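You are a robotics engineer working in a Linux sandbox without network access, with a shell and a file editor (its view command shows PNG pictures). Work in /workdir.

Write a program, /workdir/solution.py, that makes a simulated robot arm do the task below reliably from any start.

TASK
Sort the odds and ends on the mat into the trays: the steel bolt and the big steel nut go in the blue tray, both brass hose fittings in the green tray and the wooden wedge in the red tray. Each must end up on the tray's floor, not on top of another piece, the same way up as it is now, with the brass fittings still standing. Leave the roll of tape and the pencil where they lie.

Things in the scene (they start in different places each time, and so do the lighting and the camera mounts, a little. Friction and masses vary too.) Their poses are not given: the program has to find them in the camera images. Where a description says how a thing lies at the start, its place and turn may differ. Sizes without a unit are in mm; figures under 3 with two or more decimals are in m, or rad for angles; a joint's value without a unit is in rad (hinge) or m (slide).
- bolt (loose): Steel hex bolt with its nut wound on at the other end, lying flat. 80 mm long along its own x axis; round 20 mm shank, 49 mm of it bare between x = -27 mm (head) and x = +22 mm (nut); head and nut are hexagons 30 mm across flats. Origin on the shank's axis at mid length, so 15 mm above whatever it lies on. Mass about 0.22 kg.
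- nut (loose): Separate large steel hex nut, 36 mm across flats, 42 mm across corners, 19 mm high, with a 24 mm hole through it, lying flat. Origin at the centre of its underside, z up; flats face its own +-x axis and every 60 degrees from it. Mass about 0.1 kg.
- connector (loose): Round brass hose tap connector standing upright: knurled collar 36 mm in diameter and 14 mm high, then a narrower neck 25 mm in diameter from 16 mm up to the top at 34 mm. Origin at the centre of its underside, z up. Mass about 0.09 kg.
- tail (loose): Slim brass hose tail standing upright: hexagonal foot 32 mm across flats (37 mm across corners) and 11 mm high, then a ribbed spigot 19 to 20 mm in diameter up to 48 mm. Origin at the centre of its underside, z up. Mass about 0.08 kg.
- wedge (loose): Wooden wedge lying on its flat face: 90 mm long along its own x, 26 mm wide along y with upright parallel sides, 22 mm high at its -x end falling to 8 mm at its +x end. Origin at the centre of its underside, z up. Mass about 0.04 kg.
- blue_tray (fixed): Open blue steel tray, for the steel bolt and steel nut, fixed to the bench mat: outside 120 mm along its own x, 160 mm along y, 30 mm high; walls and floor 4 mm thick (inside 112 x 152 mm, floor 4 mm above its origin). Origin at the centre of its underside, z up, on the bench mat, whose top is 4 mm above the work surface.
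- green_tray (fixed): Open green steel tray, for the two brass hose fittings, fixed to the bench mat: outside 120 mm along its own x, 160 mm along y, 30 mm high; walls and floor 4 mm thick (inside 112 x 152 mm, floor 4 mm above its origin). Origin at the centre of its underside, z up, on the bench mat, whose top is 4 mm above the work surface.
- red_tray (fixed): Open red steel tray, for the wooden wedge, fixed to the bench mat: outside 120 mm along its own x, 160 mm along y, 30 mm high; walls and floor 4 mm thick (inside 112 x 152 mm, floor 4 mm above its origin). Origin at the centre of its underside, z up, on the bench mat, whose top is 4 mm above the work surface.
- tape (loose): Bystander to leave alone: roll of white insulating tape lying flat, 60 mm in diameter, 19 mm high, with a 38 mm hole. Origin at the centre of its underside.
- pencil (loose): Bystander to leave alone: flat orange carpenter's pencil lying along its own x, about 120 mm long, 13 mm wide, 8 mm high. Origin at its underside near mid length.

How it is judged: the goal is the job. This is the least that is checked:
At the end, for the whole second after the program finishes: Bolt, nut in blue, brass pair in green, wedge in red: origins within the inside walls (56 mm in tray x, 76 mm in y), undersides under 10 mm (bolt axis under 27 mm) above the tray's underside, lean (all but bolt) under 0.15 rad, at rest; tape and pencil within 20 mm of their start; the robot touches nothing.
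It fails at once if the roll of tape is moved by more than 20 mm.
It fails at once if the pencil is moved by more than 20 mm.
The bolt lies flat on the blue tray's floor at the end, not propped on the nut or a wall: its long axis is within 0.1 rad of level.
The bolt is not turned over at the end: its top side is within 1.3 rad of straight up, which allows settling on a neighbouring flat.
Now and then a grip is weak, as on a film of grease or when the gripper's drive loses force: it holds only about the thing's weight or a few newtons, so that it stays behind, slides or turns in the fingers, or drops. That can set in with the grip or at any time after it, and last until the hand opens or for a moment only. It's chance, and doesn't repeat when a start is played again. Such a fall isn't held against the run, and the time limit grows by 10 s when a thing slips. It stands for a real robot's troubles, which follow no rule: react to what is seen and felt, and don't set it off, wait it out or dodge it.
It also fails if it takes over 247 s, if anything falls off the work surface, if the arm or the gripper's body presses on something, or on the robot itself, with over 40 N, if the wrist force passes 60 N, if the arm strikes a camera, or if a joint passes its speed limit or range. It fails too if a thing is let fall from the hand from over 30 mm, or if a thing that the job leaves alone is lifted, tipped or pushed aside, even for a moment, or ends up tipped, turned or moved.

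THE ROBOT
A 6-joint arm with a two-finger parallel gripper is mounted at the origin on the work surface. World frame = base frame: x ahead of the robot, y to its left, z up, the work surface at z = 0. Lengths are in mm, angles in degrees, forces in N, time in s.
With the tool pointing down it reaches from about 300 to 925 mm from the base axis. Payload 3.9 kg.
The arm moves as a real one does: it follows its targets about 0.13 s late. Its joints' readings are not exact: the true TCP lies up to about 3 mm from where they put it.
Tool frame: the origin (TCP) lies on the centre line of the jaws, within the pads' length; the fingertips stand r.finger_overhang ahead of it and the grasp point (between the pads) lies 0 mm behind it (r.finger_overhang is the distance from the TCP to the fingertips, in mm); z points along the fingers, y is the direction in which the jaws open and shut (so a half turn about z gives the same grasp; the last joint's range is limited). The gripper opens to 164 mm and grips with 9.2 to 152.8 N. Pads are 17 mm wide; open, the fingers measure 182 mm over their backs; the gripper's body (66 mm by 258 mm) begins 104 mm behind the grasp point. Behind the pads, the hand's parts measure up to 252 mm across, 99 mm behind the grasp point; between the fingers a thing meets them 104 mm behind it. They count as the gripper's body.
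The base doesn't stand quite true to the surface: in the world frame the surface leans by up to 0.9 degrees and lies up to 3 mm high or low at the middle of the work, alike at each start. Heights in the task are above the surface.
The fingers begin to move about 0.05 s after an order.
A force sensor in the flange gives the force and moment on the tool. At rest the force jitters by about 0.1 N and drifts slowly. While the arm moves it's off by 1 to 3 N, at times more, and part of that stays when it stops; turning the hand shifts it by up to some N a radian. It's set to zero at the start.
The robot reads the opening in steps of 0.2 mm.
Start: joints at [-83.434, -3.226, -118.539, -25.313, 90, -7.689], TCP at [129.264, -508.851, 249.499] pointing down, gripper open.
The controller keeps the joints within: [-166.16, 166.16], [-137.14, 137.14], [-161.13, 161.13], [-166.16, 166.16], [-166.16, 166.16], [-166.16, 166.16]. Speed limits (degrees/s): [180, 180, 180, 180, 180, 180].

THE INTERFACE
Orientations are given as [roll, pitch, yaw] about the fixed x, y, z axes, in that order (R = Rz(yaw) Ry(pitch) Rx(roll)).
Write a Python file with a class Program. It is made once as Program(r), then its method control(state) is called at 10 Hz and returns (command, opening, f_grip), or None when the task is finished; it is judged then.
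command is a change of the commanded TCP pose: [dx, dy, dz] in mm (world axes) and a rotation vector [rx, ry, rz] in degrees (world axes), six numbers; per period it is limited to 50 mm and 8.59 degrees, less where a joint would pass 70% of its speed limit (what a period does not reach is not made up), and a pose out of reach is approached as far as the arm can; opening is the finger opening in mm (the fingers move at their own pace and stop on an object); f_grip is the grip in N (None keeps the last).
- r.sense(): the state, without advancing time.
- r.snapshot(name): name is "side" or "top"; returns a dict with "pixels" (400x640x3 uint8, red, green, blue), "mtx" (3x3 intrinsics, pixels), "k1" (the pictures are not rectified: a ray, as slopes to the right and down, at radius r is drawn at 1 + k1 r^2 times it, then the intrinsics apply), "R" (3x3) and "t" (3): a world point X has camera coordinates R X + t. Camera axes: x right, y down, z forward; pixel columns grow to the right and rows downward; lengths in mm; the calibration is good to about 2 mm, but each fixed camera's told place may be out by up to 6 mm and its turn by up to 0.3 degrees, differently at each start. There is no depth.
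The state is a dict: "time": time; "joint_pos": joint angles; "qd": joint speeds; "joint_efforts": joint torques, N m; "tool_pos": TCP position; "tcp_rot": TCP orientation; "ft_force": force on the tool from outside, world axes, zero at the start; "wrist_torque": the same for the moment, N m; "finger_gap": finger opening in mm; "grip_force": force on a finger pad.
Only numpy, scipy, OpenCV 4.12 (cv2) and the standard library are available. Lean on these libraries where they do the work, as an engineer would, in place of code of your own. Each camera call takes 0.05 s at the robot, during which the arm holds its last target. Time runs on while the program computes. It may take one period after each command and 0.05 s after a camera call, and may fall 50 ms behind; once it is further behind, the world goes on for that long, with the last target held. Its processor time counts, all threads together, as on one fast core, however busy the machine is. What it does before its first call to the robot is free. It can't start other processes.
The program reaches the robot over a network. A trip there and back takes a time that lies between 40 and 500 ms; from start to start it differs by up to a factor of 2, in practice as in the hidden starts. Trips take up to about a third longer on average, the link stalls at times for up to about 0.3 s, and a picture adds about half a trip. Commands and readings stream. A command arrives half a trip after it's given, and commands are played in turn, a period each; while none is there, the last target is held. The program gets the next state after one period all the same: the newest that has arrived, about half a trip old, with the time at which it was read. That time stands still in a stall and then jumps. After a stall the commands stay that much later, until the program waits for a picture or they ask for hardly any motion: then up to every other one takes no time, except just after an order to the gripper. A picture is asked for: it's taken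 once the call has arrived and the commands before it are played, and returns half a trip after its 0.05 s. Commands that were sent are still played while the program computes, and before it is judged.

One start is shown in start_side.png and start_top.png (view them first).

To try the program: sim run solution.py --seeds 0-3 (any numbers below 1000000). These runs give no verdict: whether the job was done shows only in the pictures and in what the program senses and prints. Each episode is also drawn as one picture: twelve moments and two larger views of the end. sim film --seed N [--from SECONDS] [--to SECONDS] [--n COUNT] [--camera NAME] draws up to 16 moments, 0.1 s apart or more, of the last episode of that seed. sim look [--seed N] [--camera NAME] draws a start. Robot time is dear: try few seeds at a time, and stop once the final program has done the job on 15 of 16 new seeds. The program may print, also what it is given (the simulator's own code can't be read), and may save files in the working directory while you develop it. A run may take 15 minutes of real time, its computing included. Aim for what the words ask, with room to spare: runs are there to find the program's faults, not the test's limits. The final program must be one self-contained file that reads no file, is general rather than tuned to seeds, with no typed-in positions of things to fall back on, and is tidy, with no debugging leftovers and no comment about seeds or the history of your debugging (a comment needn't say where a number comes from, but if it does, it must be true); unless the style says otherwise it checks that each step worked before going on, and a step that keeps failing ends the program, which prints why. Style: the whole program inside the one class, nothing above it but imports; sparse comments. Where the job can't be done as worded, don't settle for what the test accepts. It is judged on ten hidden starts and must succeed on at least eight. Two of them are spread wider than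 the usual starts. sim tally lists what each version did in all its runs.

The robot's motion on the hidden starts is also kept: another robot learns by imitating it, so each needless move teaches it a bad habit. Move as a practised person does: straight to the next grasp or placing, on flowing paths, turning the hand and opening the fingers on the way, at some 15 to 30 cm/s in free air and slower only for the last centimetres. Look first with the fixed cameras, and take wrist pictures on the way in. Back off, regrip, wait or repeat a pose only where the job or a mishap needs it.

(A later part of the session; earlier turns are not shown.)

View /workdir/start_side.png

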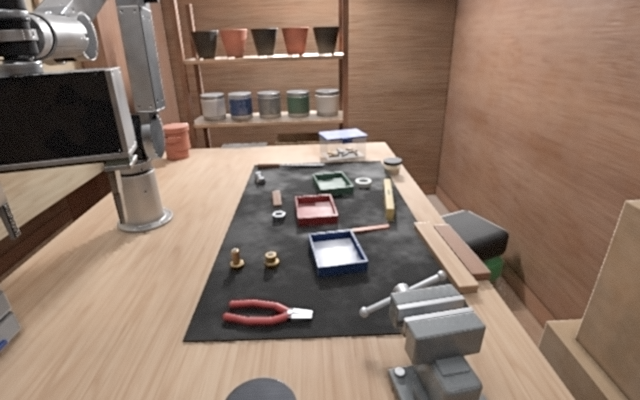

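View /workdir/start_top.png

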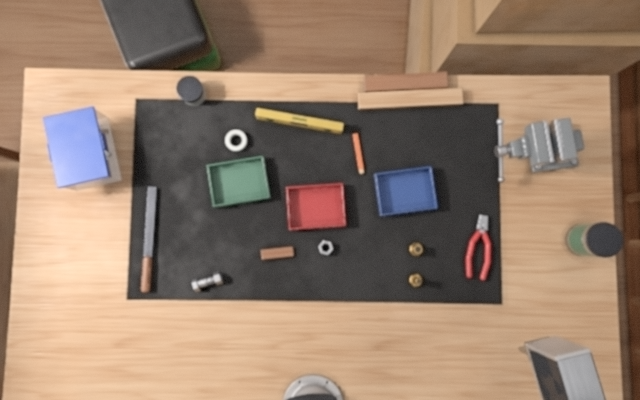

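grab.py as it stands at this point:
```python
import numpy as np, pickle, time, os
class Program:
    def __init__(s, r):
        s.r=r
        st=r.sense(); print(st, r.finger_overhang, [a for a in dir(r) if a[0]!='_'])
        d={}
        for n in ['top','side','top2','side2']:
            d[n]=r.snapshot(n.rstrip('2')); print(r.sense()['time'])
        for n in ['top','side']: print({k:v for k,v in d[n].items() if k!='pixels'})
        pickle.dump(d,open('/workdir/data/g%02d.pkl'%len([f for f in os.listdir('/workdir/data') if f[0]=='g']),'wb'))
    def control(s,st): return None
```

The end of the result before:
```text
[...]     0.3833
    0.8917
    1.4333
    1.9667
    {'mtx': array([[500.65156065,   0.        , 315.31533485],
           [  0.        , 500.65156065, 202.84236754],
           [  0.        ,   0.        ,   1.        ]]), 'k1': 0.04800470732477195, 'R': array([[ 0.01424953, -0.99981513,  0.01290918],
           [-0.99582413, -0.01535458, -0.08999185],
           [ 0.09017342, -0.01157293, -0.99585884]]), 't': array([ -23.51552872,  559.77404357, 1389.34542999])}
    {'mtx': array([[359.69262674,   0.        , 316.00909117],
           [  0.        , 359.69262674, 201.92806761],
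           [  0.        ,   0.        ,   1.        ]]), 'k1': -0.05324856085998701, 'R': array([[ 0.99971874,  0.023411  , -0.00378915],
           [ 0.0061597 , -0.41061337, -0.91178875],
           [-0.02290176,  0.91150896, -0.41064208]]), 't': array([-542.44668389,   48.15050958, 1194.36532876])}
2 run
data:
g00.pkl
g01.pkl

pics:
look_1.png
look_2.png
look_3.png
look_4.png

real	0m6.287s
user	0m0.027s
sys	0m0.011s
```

```bash
cd /workdir; sed -i "s/\['top','side','top2','side2'\]/['top','side']/; /print(st/s/; print.*//; /for n in \['top','side'\]: print/d; s/; print(r.sense()\['time'\])//" grab.py; sim run grab.py --seeds 2-11 | grep -c ran
cat > v.py <<'E'
import pickle,cv2,numpy as np,glob
fs=sorted(glob.glob('data/g*.pkl'))
D=[pickle.load(open(f,'rb')) for f in fs]
im=[cv2.resize(d['top']['pixels'][70:330,100:540,::-1],None,fx=1.5,fy=1.5,interpolation=cv2.INTER_CUBIC) for d in D]
cv2.imwrite('pics/m.png',np.vstack([np.hstack(im[i:i+3]) for i in range(0,12,3)]))
im=[cv2.resize(d['side']['pixels'][130:350,170:470,::-1],None,fx=1.7,fy=1.7,interpolation=cv2.INTER_CUBIC) for d in D]
cv2.imwrite('pics/m2.png',np.vstack([np.hstack(im[i:i+4]) for i in range(0,12,4)]))
d=D[0]
print((d['top']['pixels'].astype(float)-d['top2']['pixels']).std())
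cv2.imwrite('pics/z.png',np.vstack([cv2.resize(d['top']['pixels'][110:310,170:460,::-1],None,fx=5,fy=5,interpolation=cv2.INTER_CUBIC),cv2.resize(d['side']['pixels'][155:295,190:480,::-1],None,fx=5,fy=5,interpolation=cv2.INTER_CUBIC)]))
for d in D: print([(-d[n]['R'].T@d[n]['t']).round() for n in ('top','side')])
E
python3 v.py
```

View /workdir/pics/m.png

View /workdir/pics/m2.png

View /workdir/pics/z.png

```text
10
2.0026270952708964
[array([4.320e+02, 1.000e+00, 1.434e+03]), array([  569., -1056.,   532.])]
[array([ 433.,  -20., 1452.]), array([  553., -1054.,   536.])]
[array([ 449.,  -28., 1458.]), array([  546., -1045.,   530.])]
[array([ 430.,  -28., 1435.]), array([  554., -1045.,   540.])]
[array([ 459.,  -31., 1468.]), array([  570., -1043.,   529.])]
[array([ 436.,  -20., 1466.]), array([  559., -1057.,   551.])]
[array([ 417.,  -20., 1443.]), array([  546., -1060.,   530.])]
[array([ 428.,  -15., 1432.]), array([  554., -1030.,   523.])]
[array([ 432.,   -6., 1469.]), array([  578., -1036.,   532.])]
[array([ 447.,  -25., 1451.]), array([  545., -1033.,   535.])]
[array([ 444.,  -18., 1468.]), array([  570., -1068.,   541.])]
[array([ 429.,  -27., 1455.]), array([  564., -1030.,   530.])]
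```

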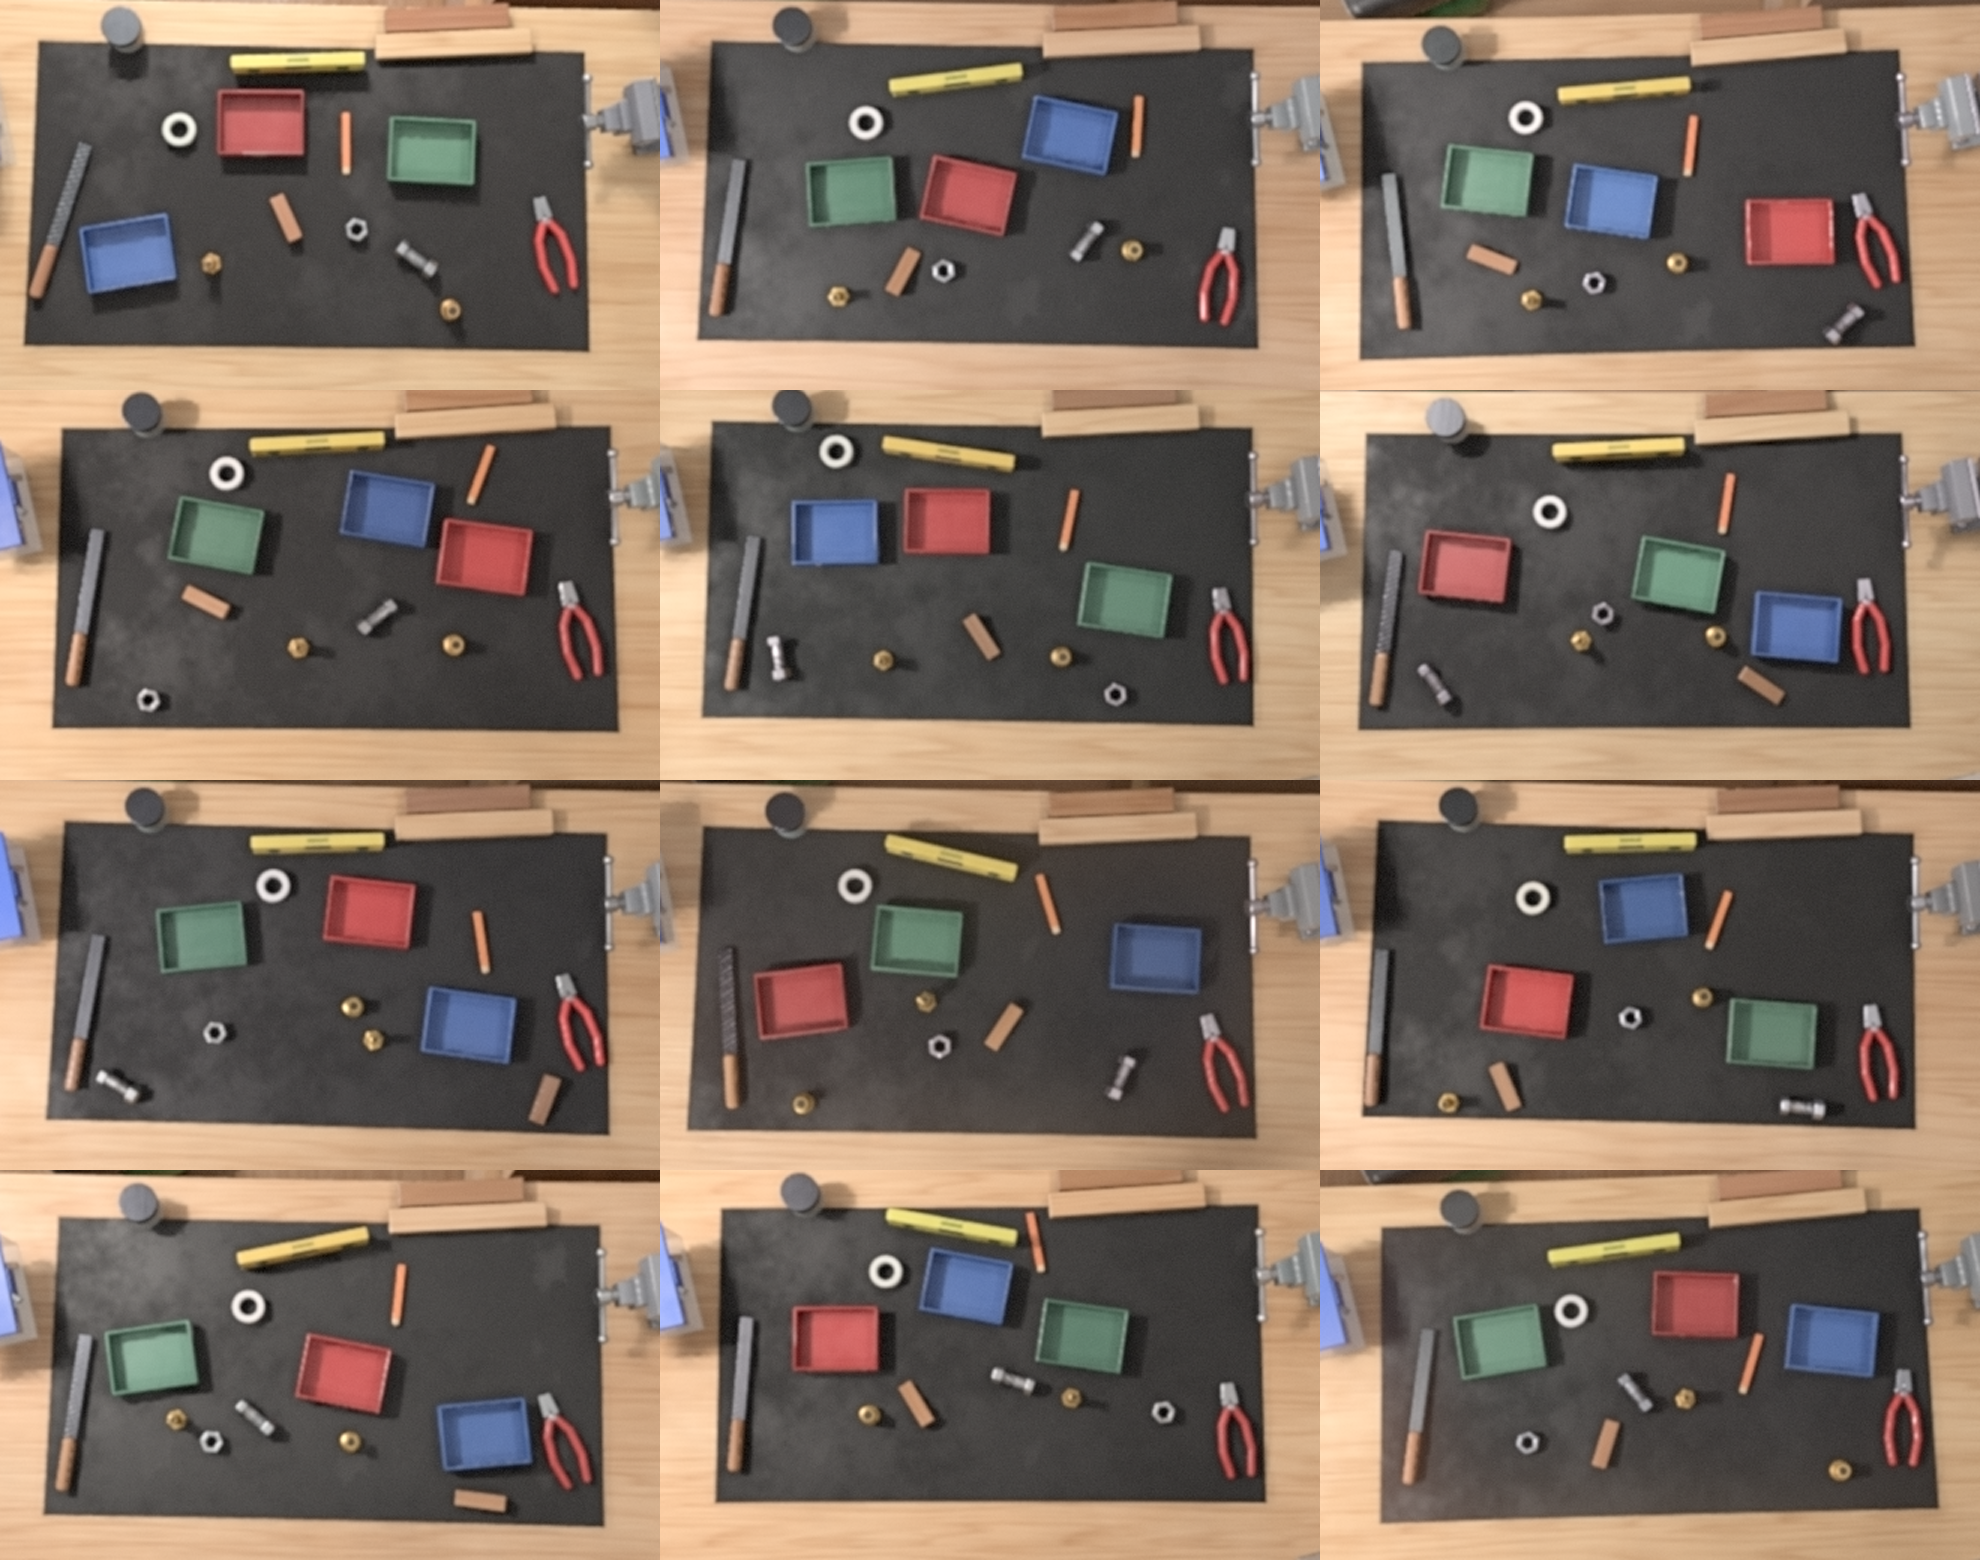

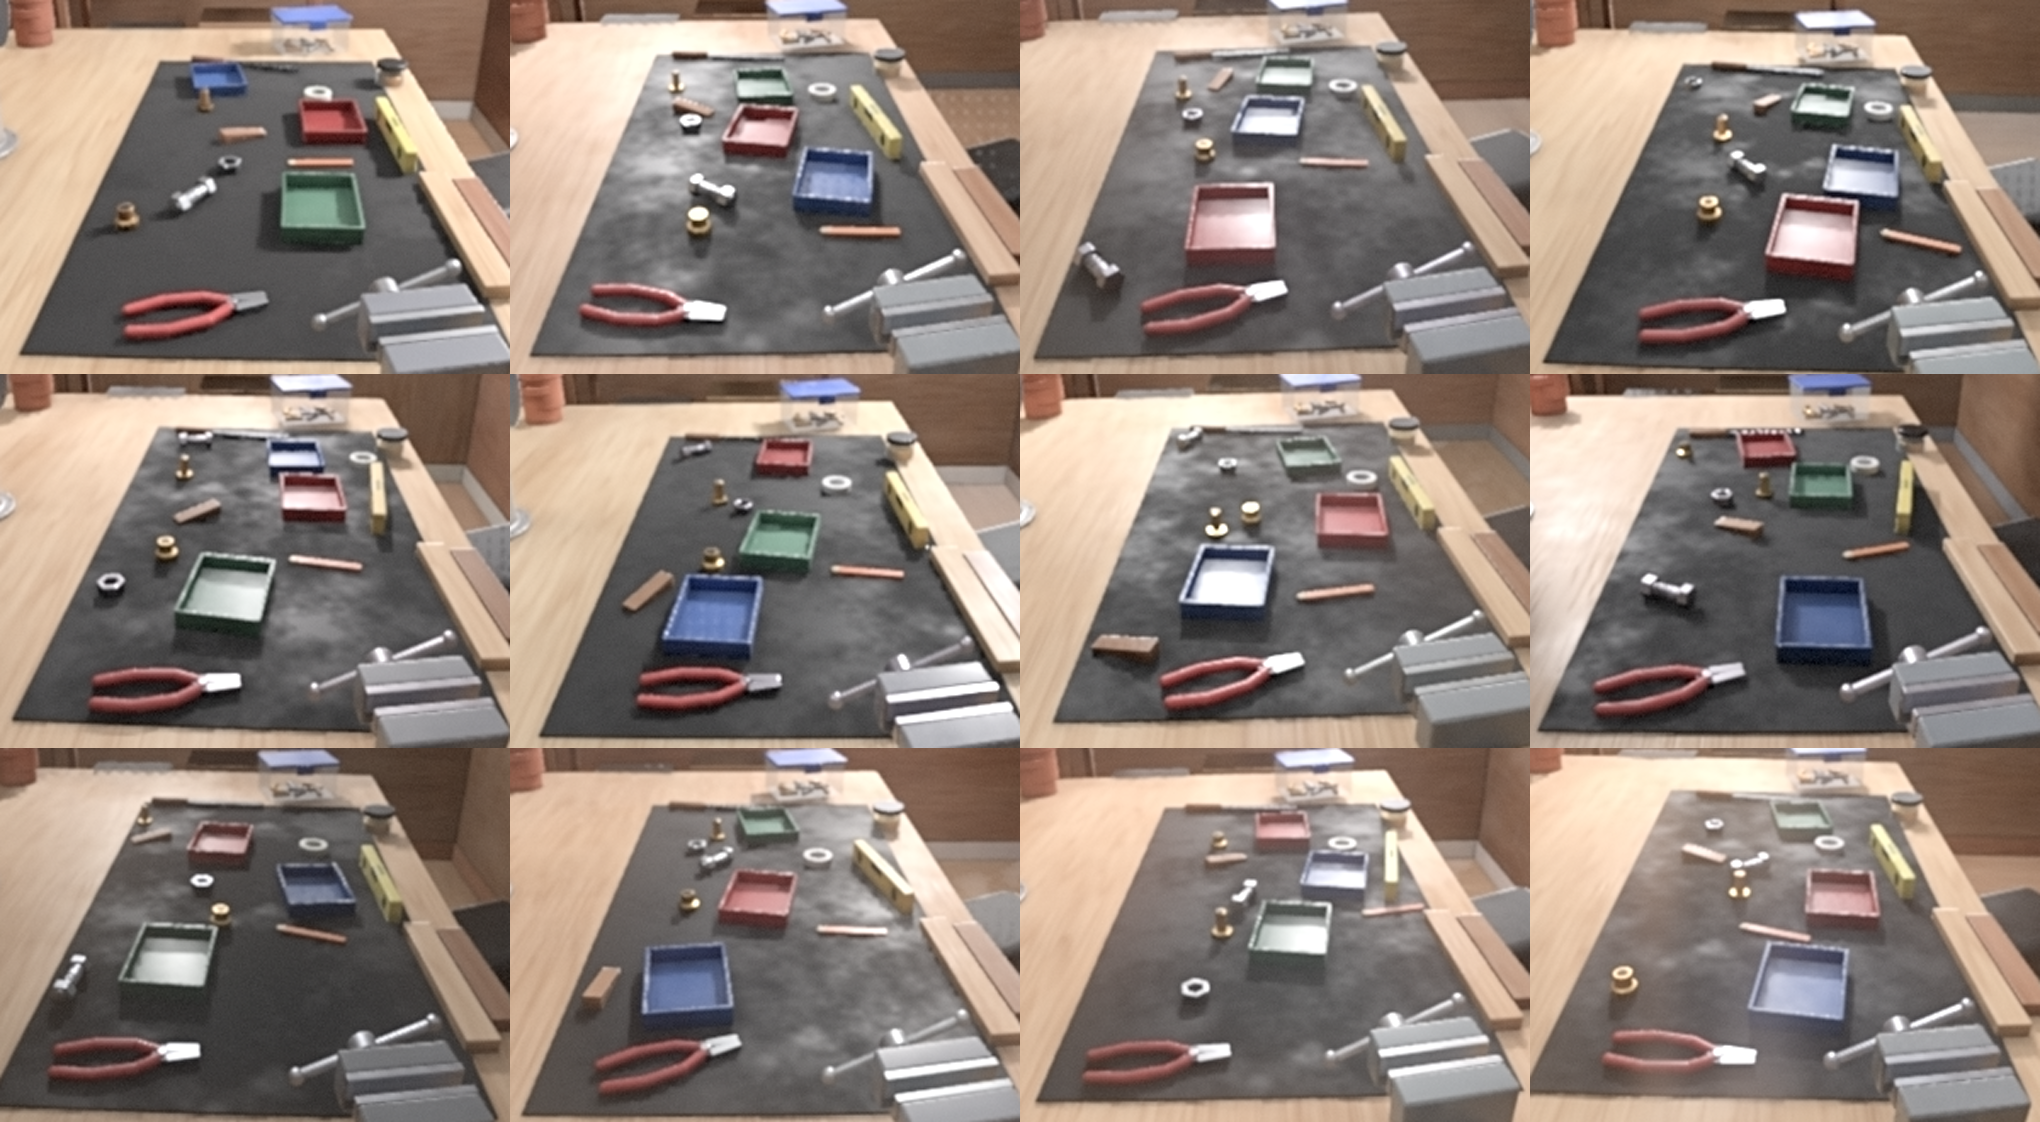

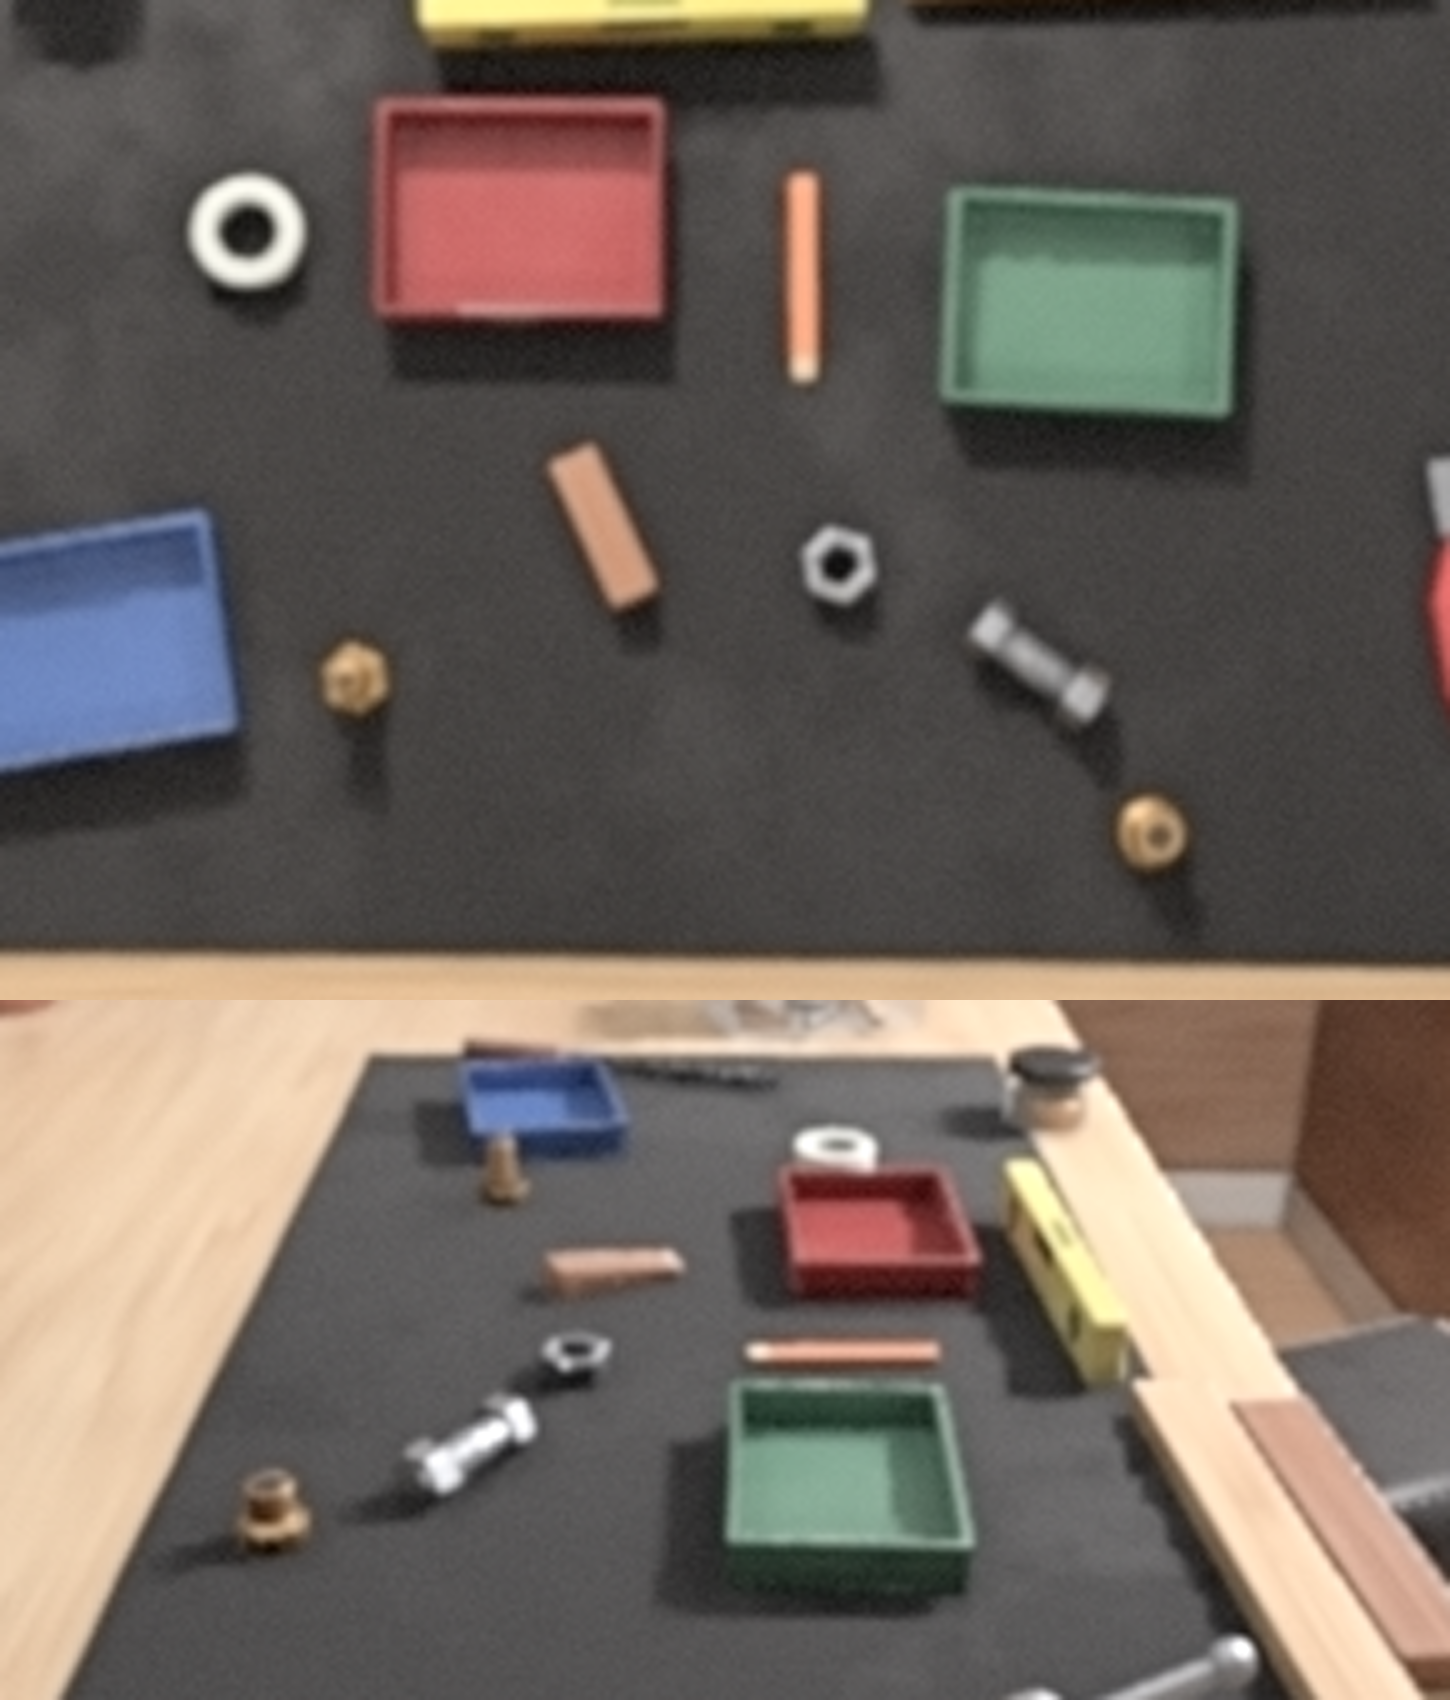

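```bash
cd /workdir; cat > u.py <<'E'
import pickle,cv2,numpy as np,glob
def load(): return [pickle.load(open(f,'rb')) for f in sorted(glob.glob('data/g*.pkl'))]
def proj(c,X):
    P=np.asarray(X,float)@c['R'].T+c['t']; p=P[...,:2]/P[...,2:]
    p=p*(1+c['k1']*(p**2).sum(-1,keepdims=True))
    return p*[c['mtx'][0,0],c['mtx'][1,1]]+c['mtx'][:2,2]
def ortho(c,z,xr,yr,s=1):
    x,y=np.meshgrid(np.arange(xr[1],xr[0],-s),np.arange(yr[1],yr[0],-s),indexing='ij')
    p=proj(c,np.stack([x,y,0*x+z],-1)).astype('f4')
    return cv2.remap(c['pixels'][...,::-1].copy(),p[...,0],p[...,1],cv2.INTER_CUBIC)
E
cat > v.py <<'E'
from u import *
D=load()
o=ortho(D[0]['top'],4,(200,900),(-600,600))
for x in range(200,900,100): cv2.line(o,(0,900-x),(1200,900-x),(0,255,255)); cv2.putText(o,str(x),(0,900-x),0,.5,(0,0,255))
for y in range(-500,600,100): cv2.line(o,(600-y,0),(600-y,700),(0,255,255)); cv2.putText(o,str(y),(600-y,15),0,.5,(0,0,255))
cv2.imwrite('pics/z.png',o)
a=[cv2.resize(d['top']['pixels'][350:400,270:360,::-1],None,fx=4,fy=4,interpolation=cv2.INTER_CUBIC) for d in D]
b=[cv2.resize(d['side']['pixels'][160:250,100:190,::-1],None,fx=4,fy=4,interpolation=cv2.INTER_CUBIC) for d in D]
im=[np.vstack(k) for k in zip(a,b)]
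cv2.imwrite('pics/m.png',np.vstack([np.hstack(im[i:i+4]) for i in range(0,12,4)]))
E
python3 v.py
```

View /workdir/pics/z.png

View /workdir/pics/m.png

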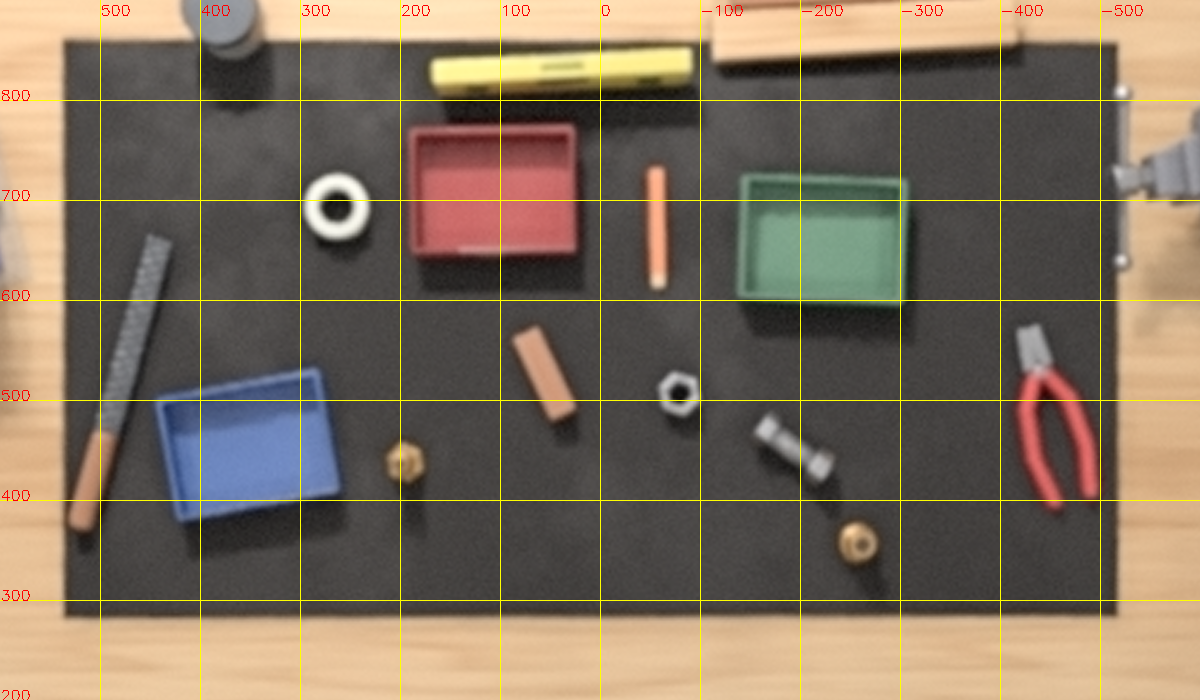

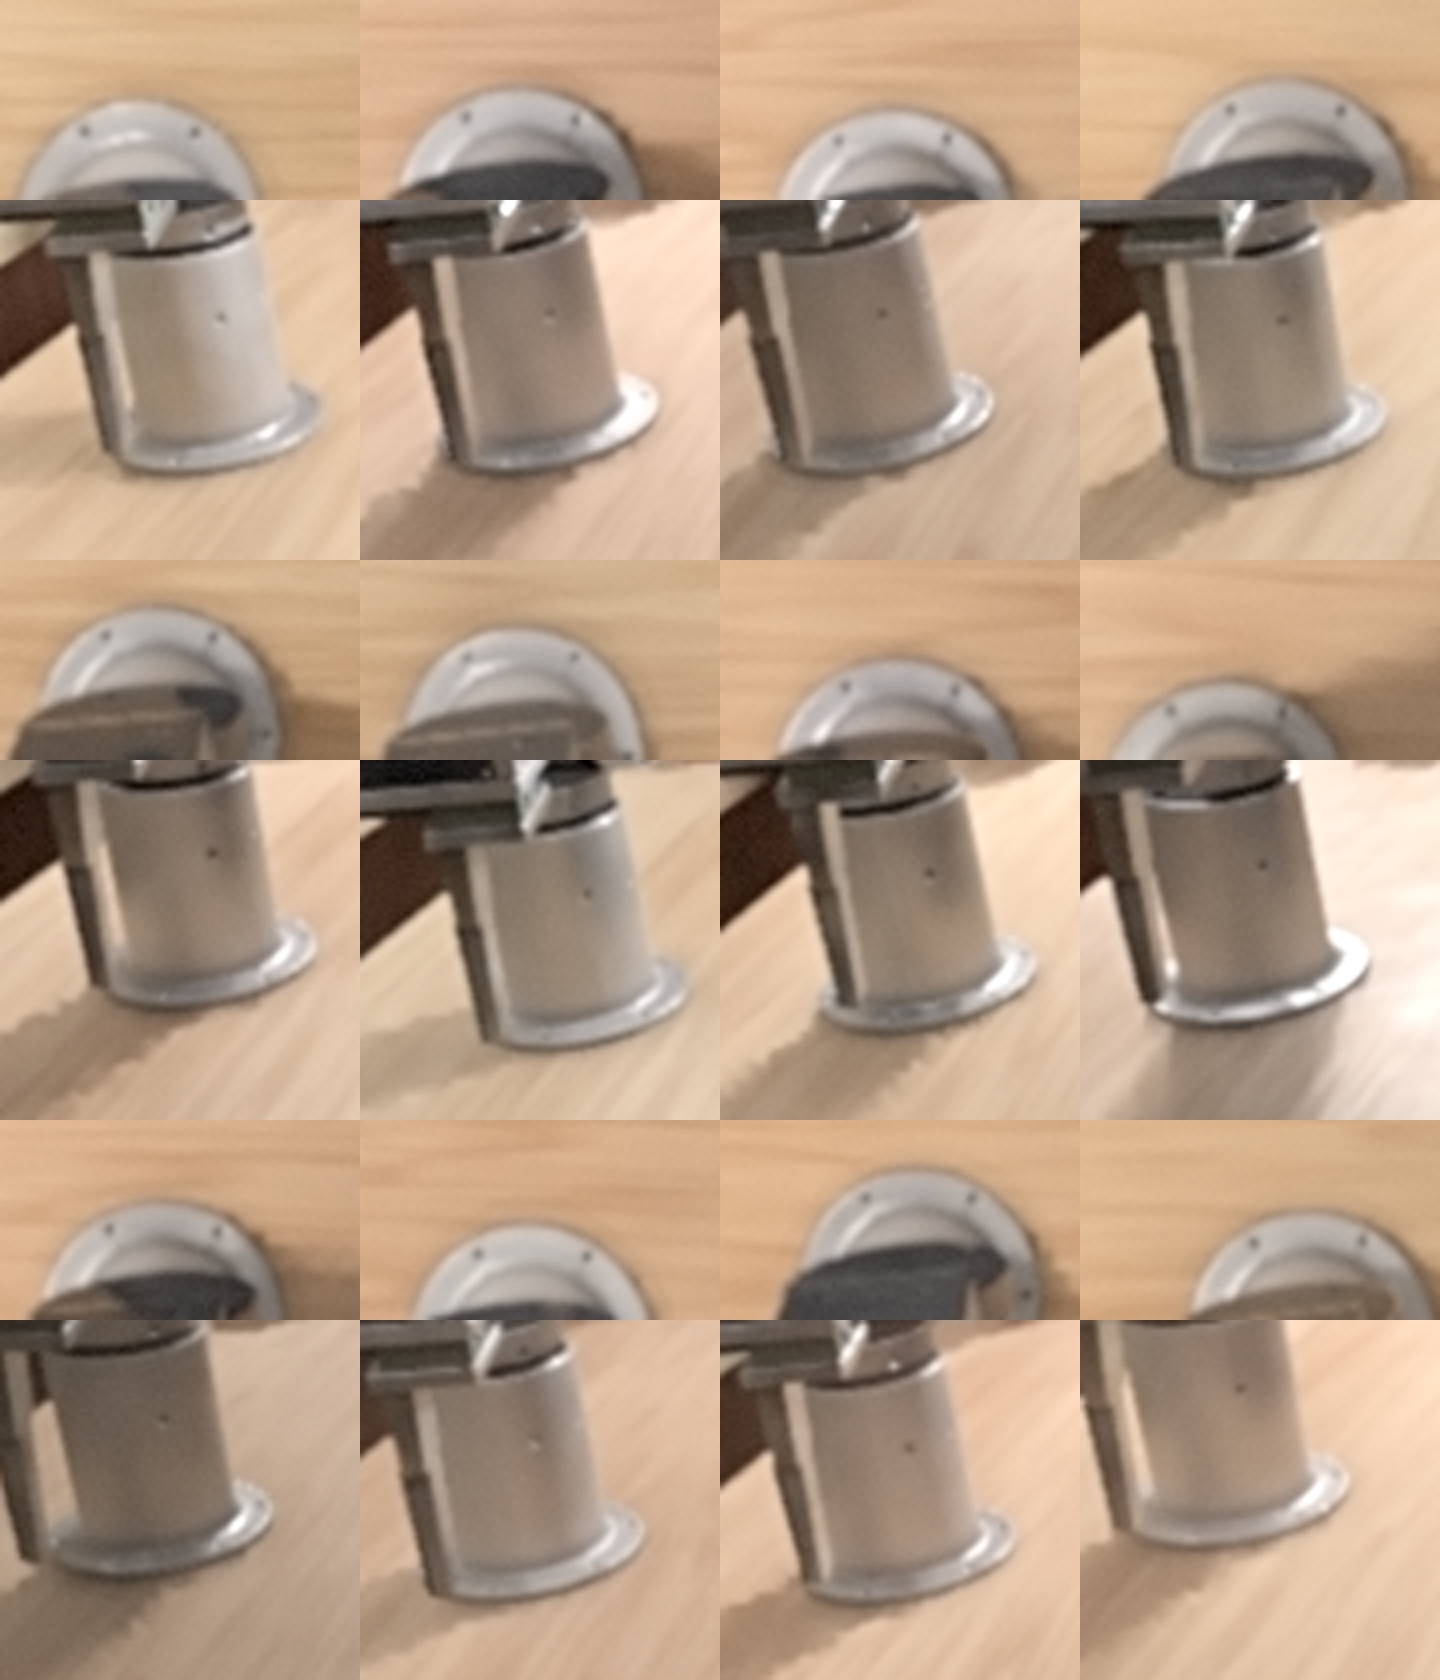

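```bash
cd /workdir; cat > explore.py <<'E'
import numpy as np, pickle
from scipy.spatial.transform import Rotation as Ro
class Program:
    def __init__(s, r):
        s.r=r; s.st=r.sense(); s.p=s.st['tool_pos'].copy(); s.yaw=s.st['tcp_rot'][2]; s.op=164; s.log=[]; s.pics=[]
        s.g=s.main()
    def control(s,st):
        s.st=st
        c=next(s.g,None)
        s.log.append((dict(st),s.p.copy(),s.yaw,s.op))
        if c is None: pickle.dump((s.log,s.pics),open('/workdir/data/ex.pkl','wb')); return None
        return c,s.op,30
    def step(s,d,dy=0):
        s.p=s.p+d; s.yaw+=dy
        return [*d,0,0,dy]
    def go(s,p,yaw):
        p0=s.p.copy();y0=s.yaw; n=int(max(np.linalg.norm(p-p0)/20,abs(yaw-y0)/5,4))+2
        for i in range(1,n+1):
            u=i/n;u=u*u*(3-2*u)
            yield s.step(p0+(p-p0)*u-s.p,y0+(yaw-y0)*u-s.yaw)
    def wait(s,n):
        for i in range(n): yield s.step(np.zeros(3))
    def pic(s):
        yield from s.wait(4)
        s.pics.append(dict(top=s.r.snapshot('top'),side=s.r.snapshot('side'),st=s.r.sense(),p=s.p.copy(),yaw=s.yaw))
    def main(s):
        yield from s.pic()
        for (x,y,yaw,op) in [(400,-350,0,60),(530,-330,-90,60),(750,-370,0,20),(560,-130,0,20),(370,0,-90,100),(340,280,0,20),(600,330,45,20),(770,300,0,20)]:
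            s.op=op
            yield from s.go(np.array([x,y,90.]),yaw)
            if y in(-350,-330,0,330): yield from s.pic()
            yield from s.go(np.array([x,y,27.]),yaw)
            yield from s.wait(6)
            f0=s.st['ft_force'][2]
            while s.st['ft_force'][2]-f0<3 and s.p[2]>3: yield s.step(np.array([0,0,-.4]))
            print(x,y,s.p,s.st['tool_pos'],s.st['ft_force'][2]-f0,s.st['tcp_rot'])
            yield from s.go(np.array([x,y,90.]),yaw)
E
sim run explore.py --seeds 0
cat > v.py <<'E'
from u import *
log,P=pickle.load(open('data/ex.pkl','rb'))
np.set_printoptions(precision=2,suppress=True,linewidth=200)
for st,p,yaw,op in log[:105]: print('%.2f'%st['time'],p,st['tool_pos'],st['ft_force'],op,st['finger_gap'],st['grip_force'])
im=[]
for d in P[1:]:
    r=[]
    for n in ('top','side'):
        c=proj(d[n],d['st']['tool_pos']+[0,0,60]).astype(int)
        a=cv2.copyMakeBorder(d[n]['pixels'][...,::-1].copy(),99,99,99,99,0)[c[1]+99-80:c[1]+99+80,c[0]+99-80:c[0]+99+80]
        r.append(cv2.resize(a,None,fx=3,fy=3,interpolation=cv2.INTER_CUBIC))
    im.append(np.vstack(r))
cv2.imwrite('pics/m.png',np.hstack(im))
E
python3 v.py
```

View /workdir/pics/m.png

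```text
seed 0: stopped at 10.79 s: the force at the wrist passed 60 N (10.79 s)
  peaks (forces smoothed over 0.04 s; joint_speed as a share of its limit): {'wrist_N': 60.73, 'joint_speed': 0.17}
  printed:
    400 -350 [ 400.  -350.    11.8] [ 400.11774089 -350.46827593   14.79989714] 10.66134201163211 [ 1.79980989e+02 -1.47970342e-02 -3.59277818e-03]
seed 0 drawn, picture: /workdir/pics/film_13_0.png
1 run
Traceback (most recent call last):
  File "/workdir/v.py", line 2, in <module>
    log,P=pickle.load(open('data/ex.pkl','rb'))
                      ~~~~^^^^^^^^^^^^^^^^^^^^
FileNotFoundError: [Errno 2] No such file or directory: 'data/ex.pkl'
```

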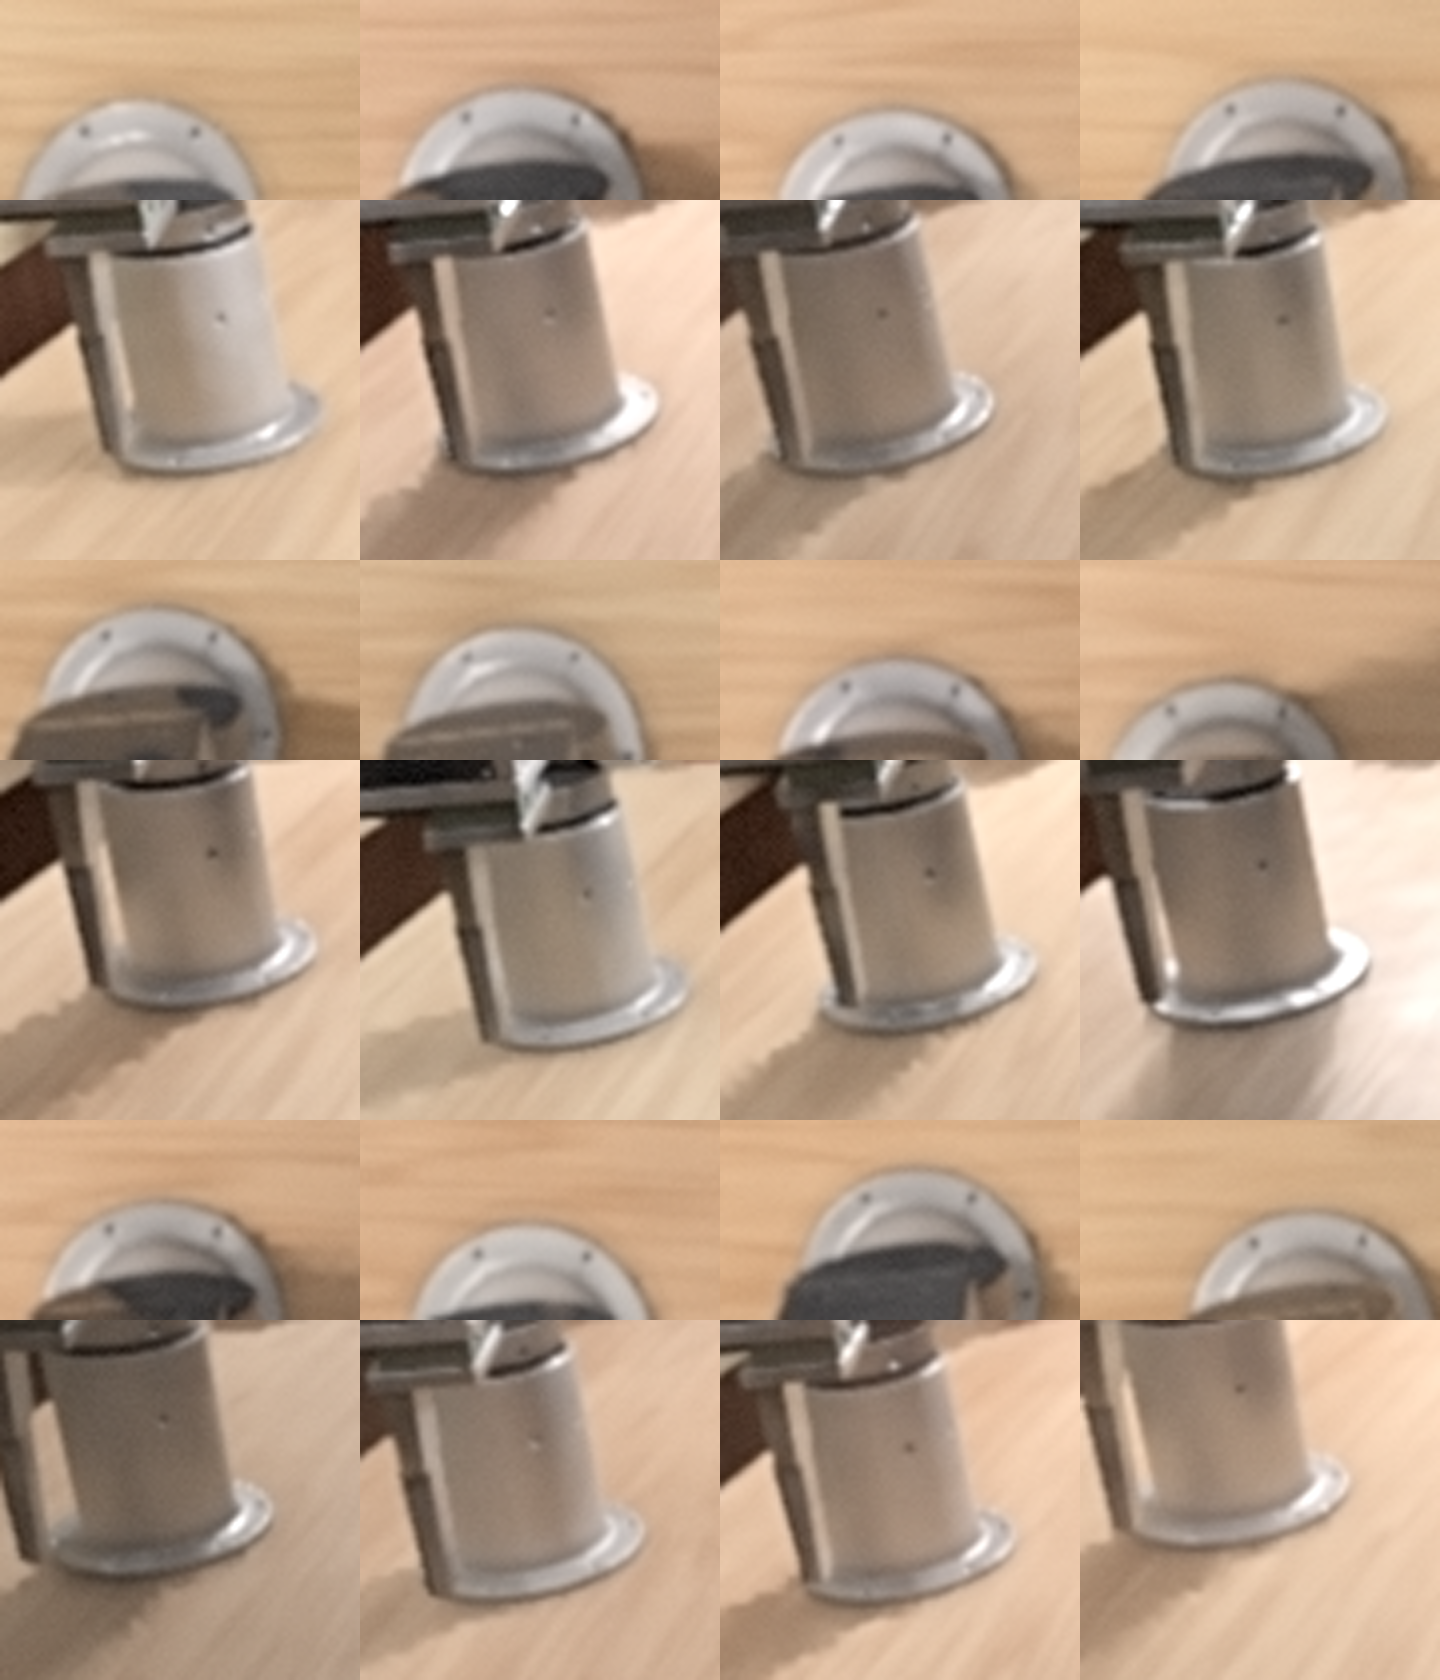

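```bash
cd /workdir; python3 - <<'E'
s=open('explore.py').read()
s=s.replace("        for (x,y","        last=np.array([400,-350,15.])\n        for (x,y").replace("[x,y,27.]","[x,y,last[2]+1.5+.016*np.hypot(x-last[0],y-last[1])]").replace("-.4]","-.15]").replace("f0<3","f0<2")
s=s.replace("            print(x,y","            last=s.st['tool_pos'].copy(); pickle.dump((s.log,s.pics),open('/workdir/data/ex.pkl','wb')) if 0 else 0\n            yield s.step(np.array([0,0,2.]))\n            print(x,y")
s=s.replace("(750,-370,0,20)","(750,-370,0,20)").replace("(560,-130,0,20),","")
open('explore.py','w').write(s)
E
sim run explore.py --seeds 0 && python3 v.py
```

View /workdir/pics/m.png

```text
seed 0: stopped at 51.30 s: the force at the wrist passed 60 N (51.3 s)
  peaks (forces smoothed over 0.04 s; joint_speed as a share of its limit): {'wrist_N': 71.34, 'joint_speed': 0.41}
  printed:
    400 -350 [ 400.  -350.    15.5] [ 400.11586938 -350.44543793   14.84095964] 8.4681076474251 [ 1.79983079e+02 -1.69927561e-02 -5.68569938e-03]
    530 -330 [ 530.         -330.           16.33056016] [ 530.11604054 -330.43452927   15.68199838] 7.019426558582917 [-1.79982674e+02 -1.45065595e-02 -9.00010256e+01]
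    750 -370 [ 750.         -370.           17.11877698] [ 750.15812211 -370.36358003   16.55140078] 5.559225015309139 [ 1.79992753e+02 -1.21069832e-02  1.15247944e-02]
    370 0 [370.           0.          17.64246067] [370.1491305   -0.432893    16.93308024] 6.8748970933252656 [-1.79973616e+02 -8.00091080e-03 -9.00052552e+01]
    340 280 [340.         280.          19.47807226] [340.06515422 279.70030191  18.87875223] 7.097137093797354 [-1.79987282e+02 -1.69281577e-02  7.25201692e-03]
seed 0 drawn, picture: /workdir/pics/film_14_0.png
1 run
Traceback (most recent call last):
  File "/workdir/v.py", line 2, in <module>
    log,P=pickle.load(open('data/ex.pkl','rb'))
                      ~~~~^^^^^^^^^^^^^^^^^^^^
FileNotFoundError: [Errno 2] No such file or directory: 'data/ex.pkl'
```

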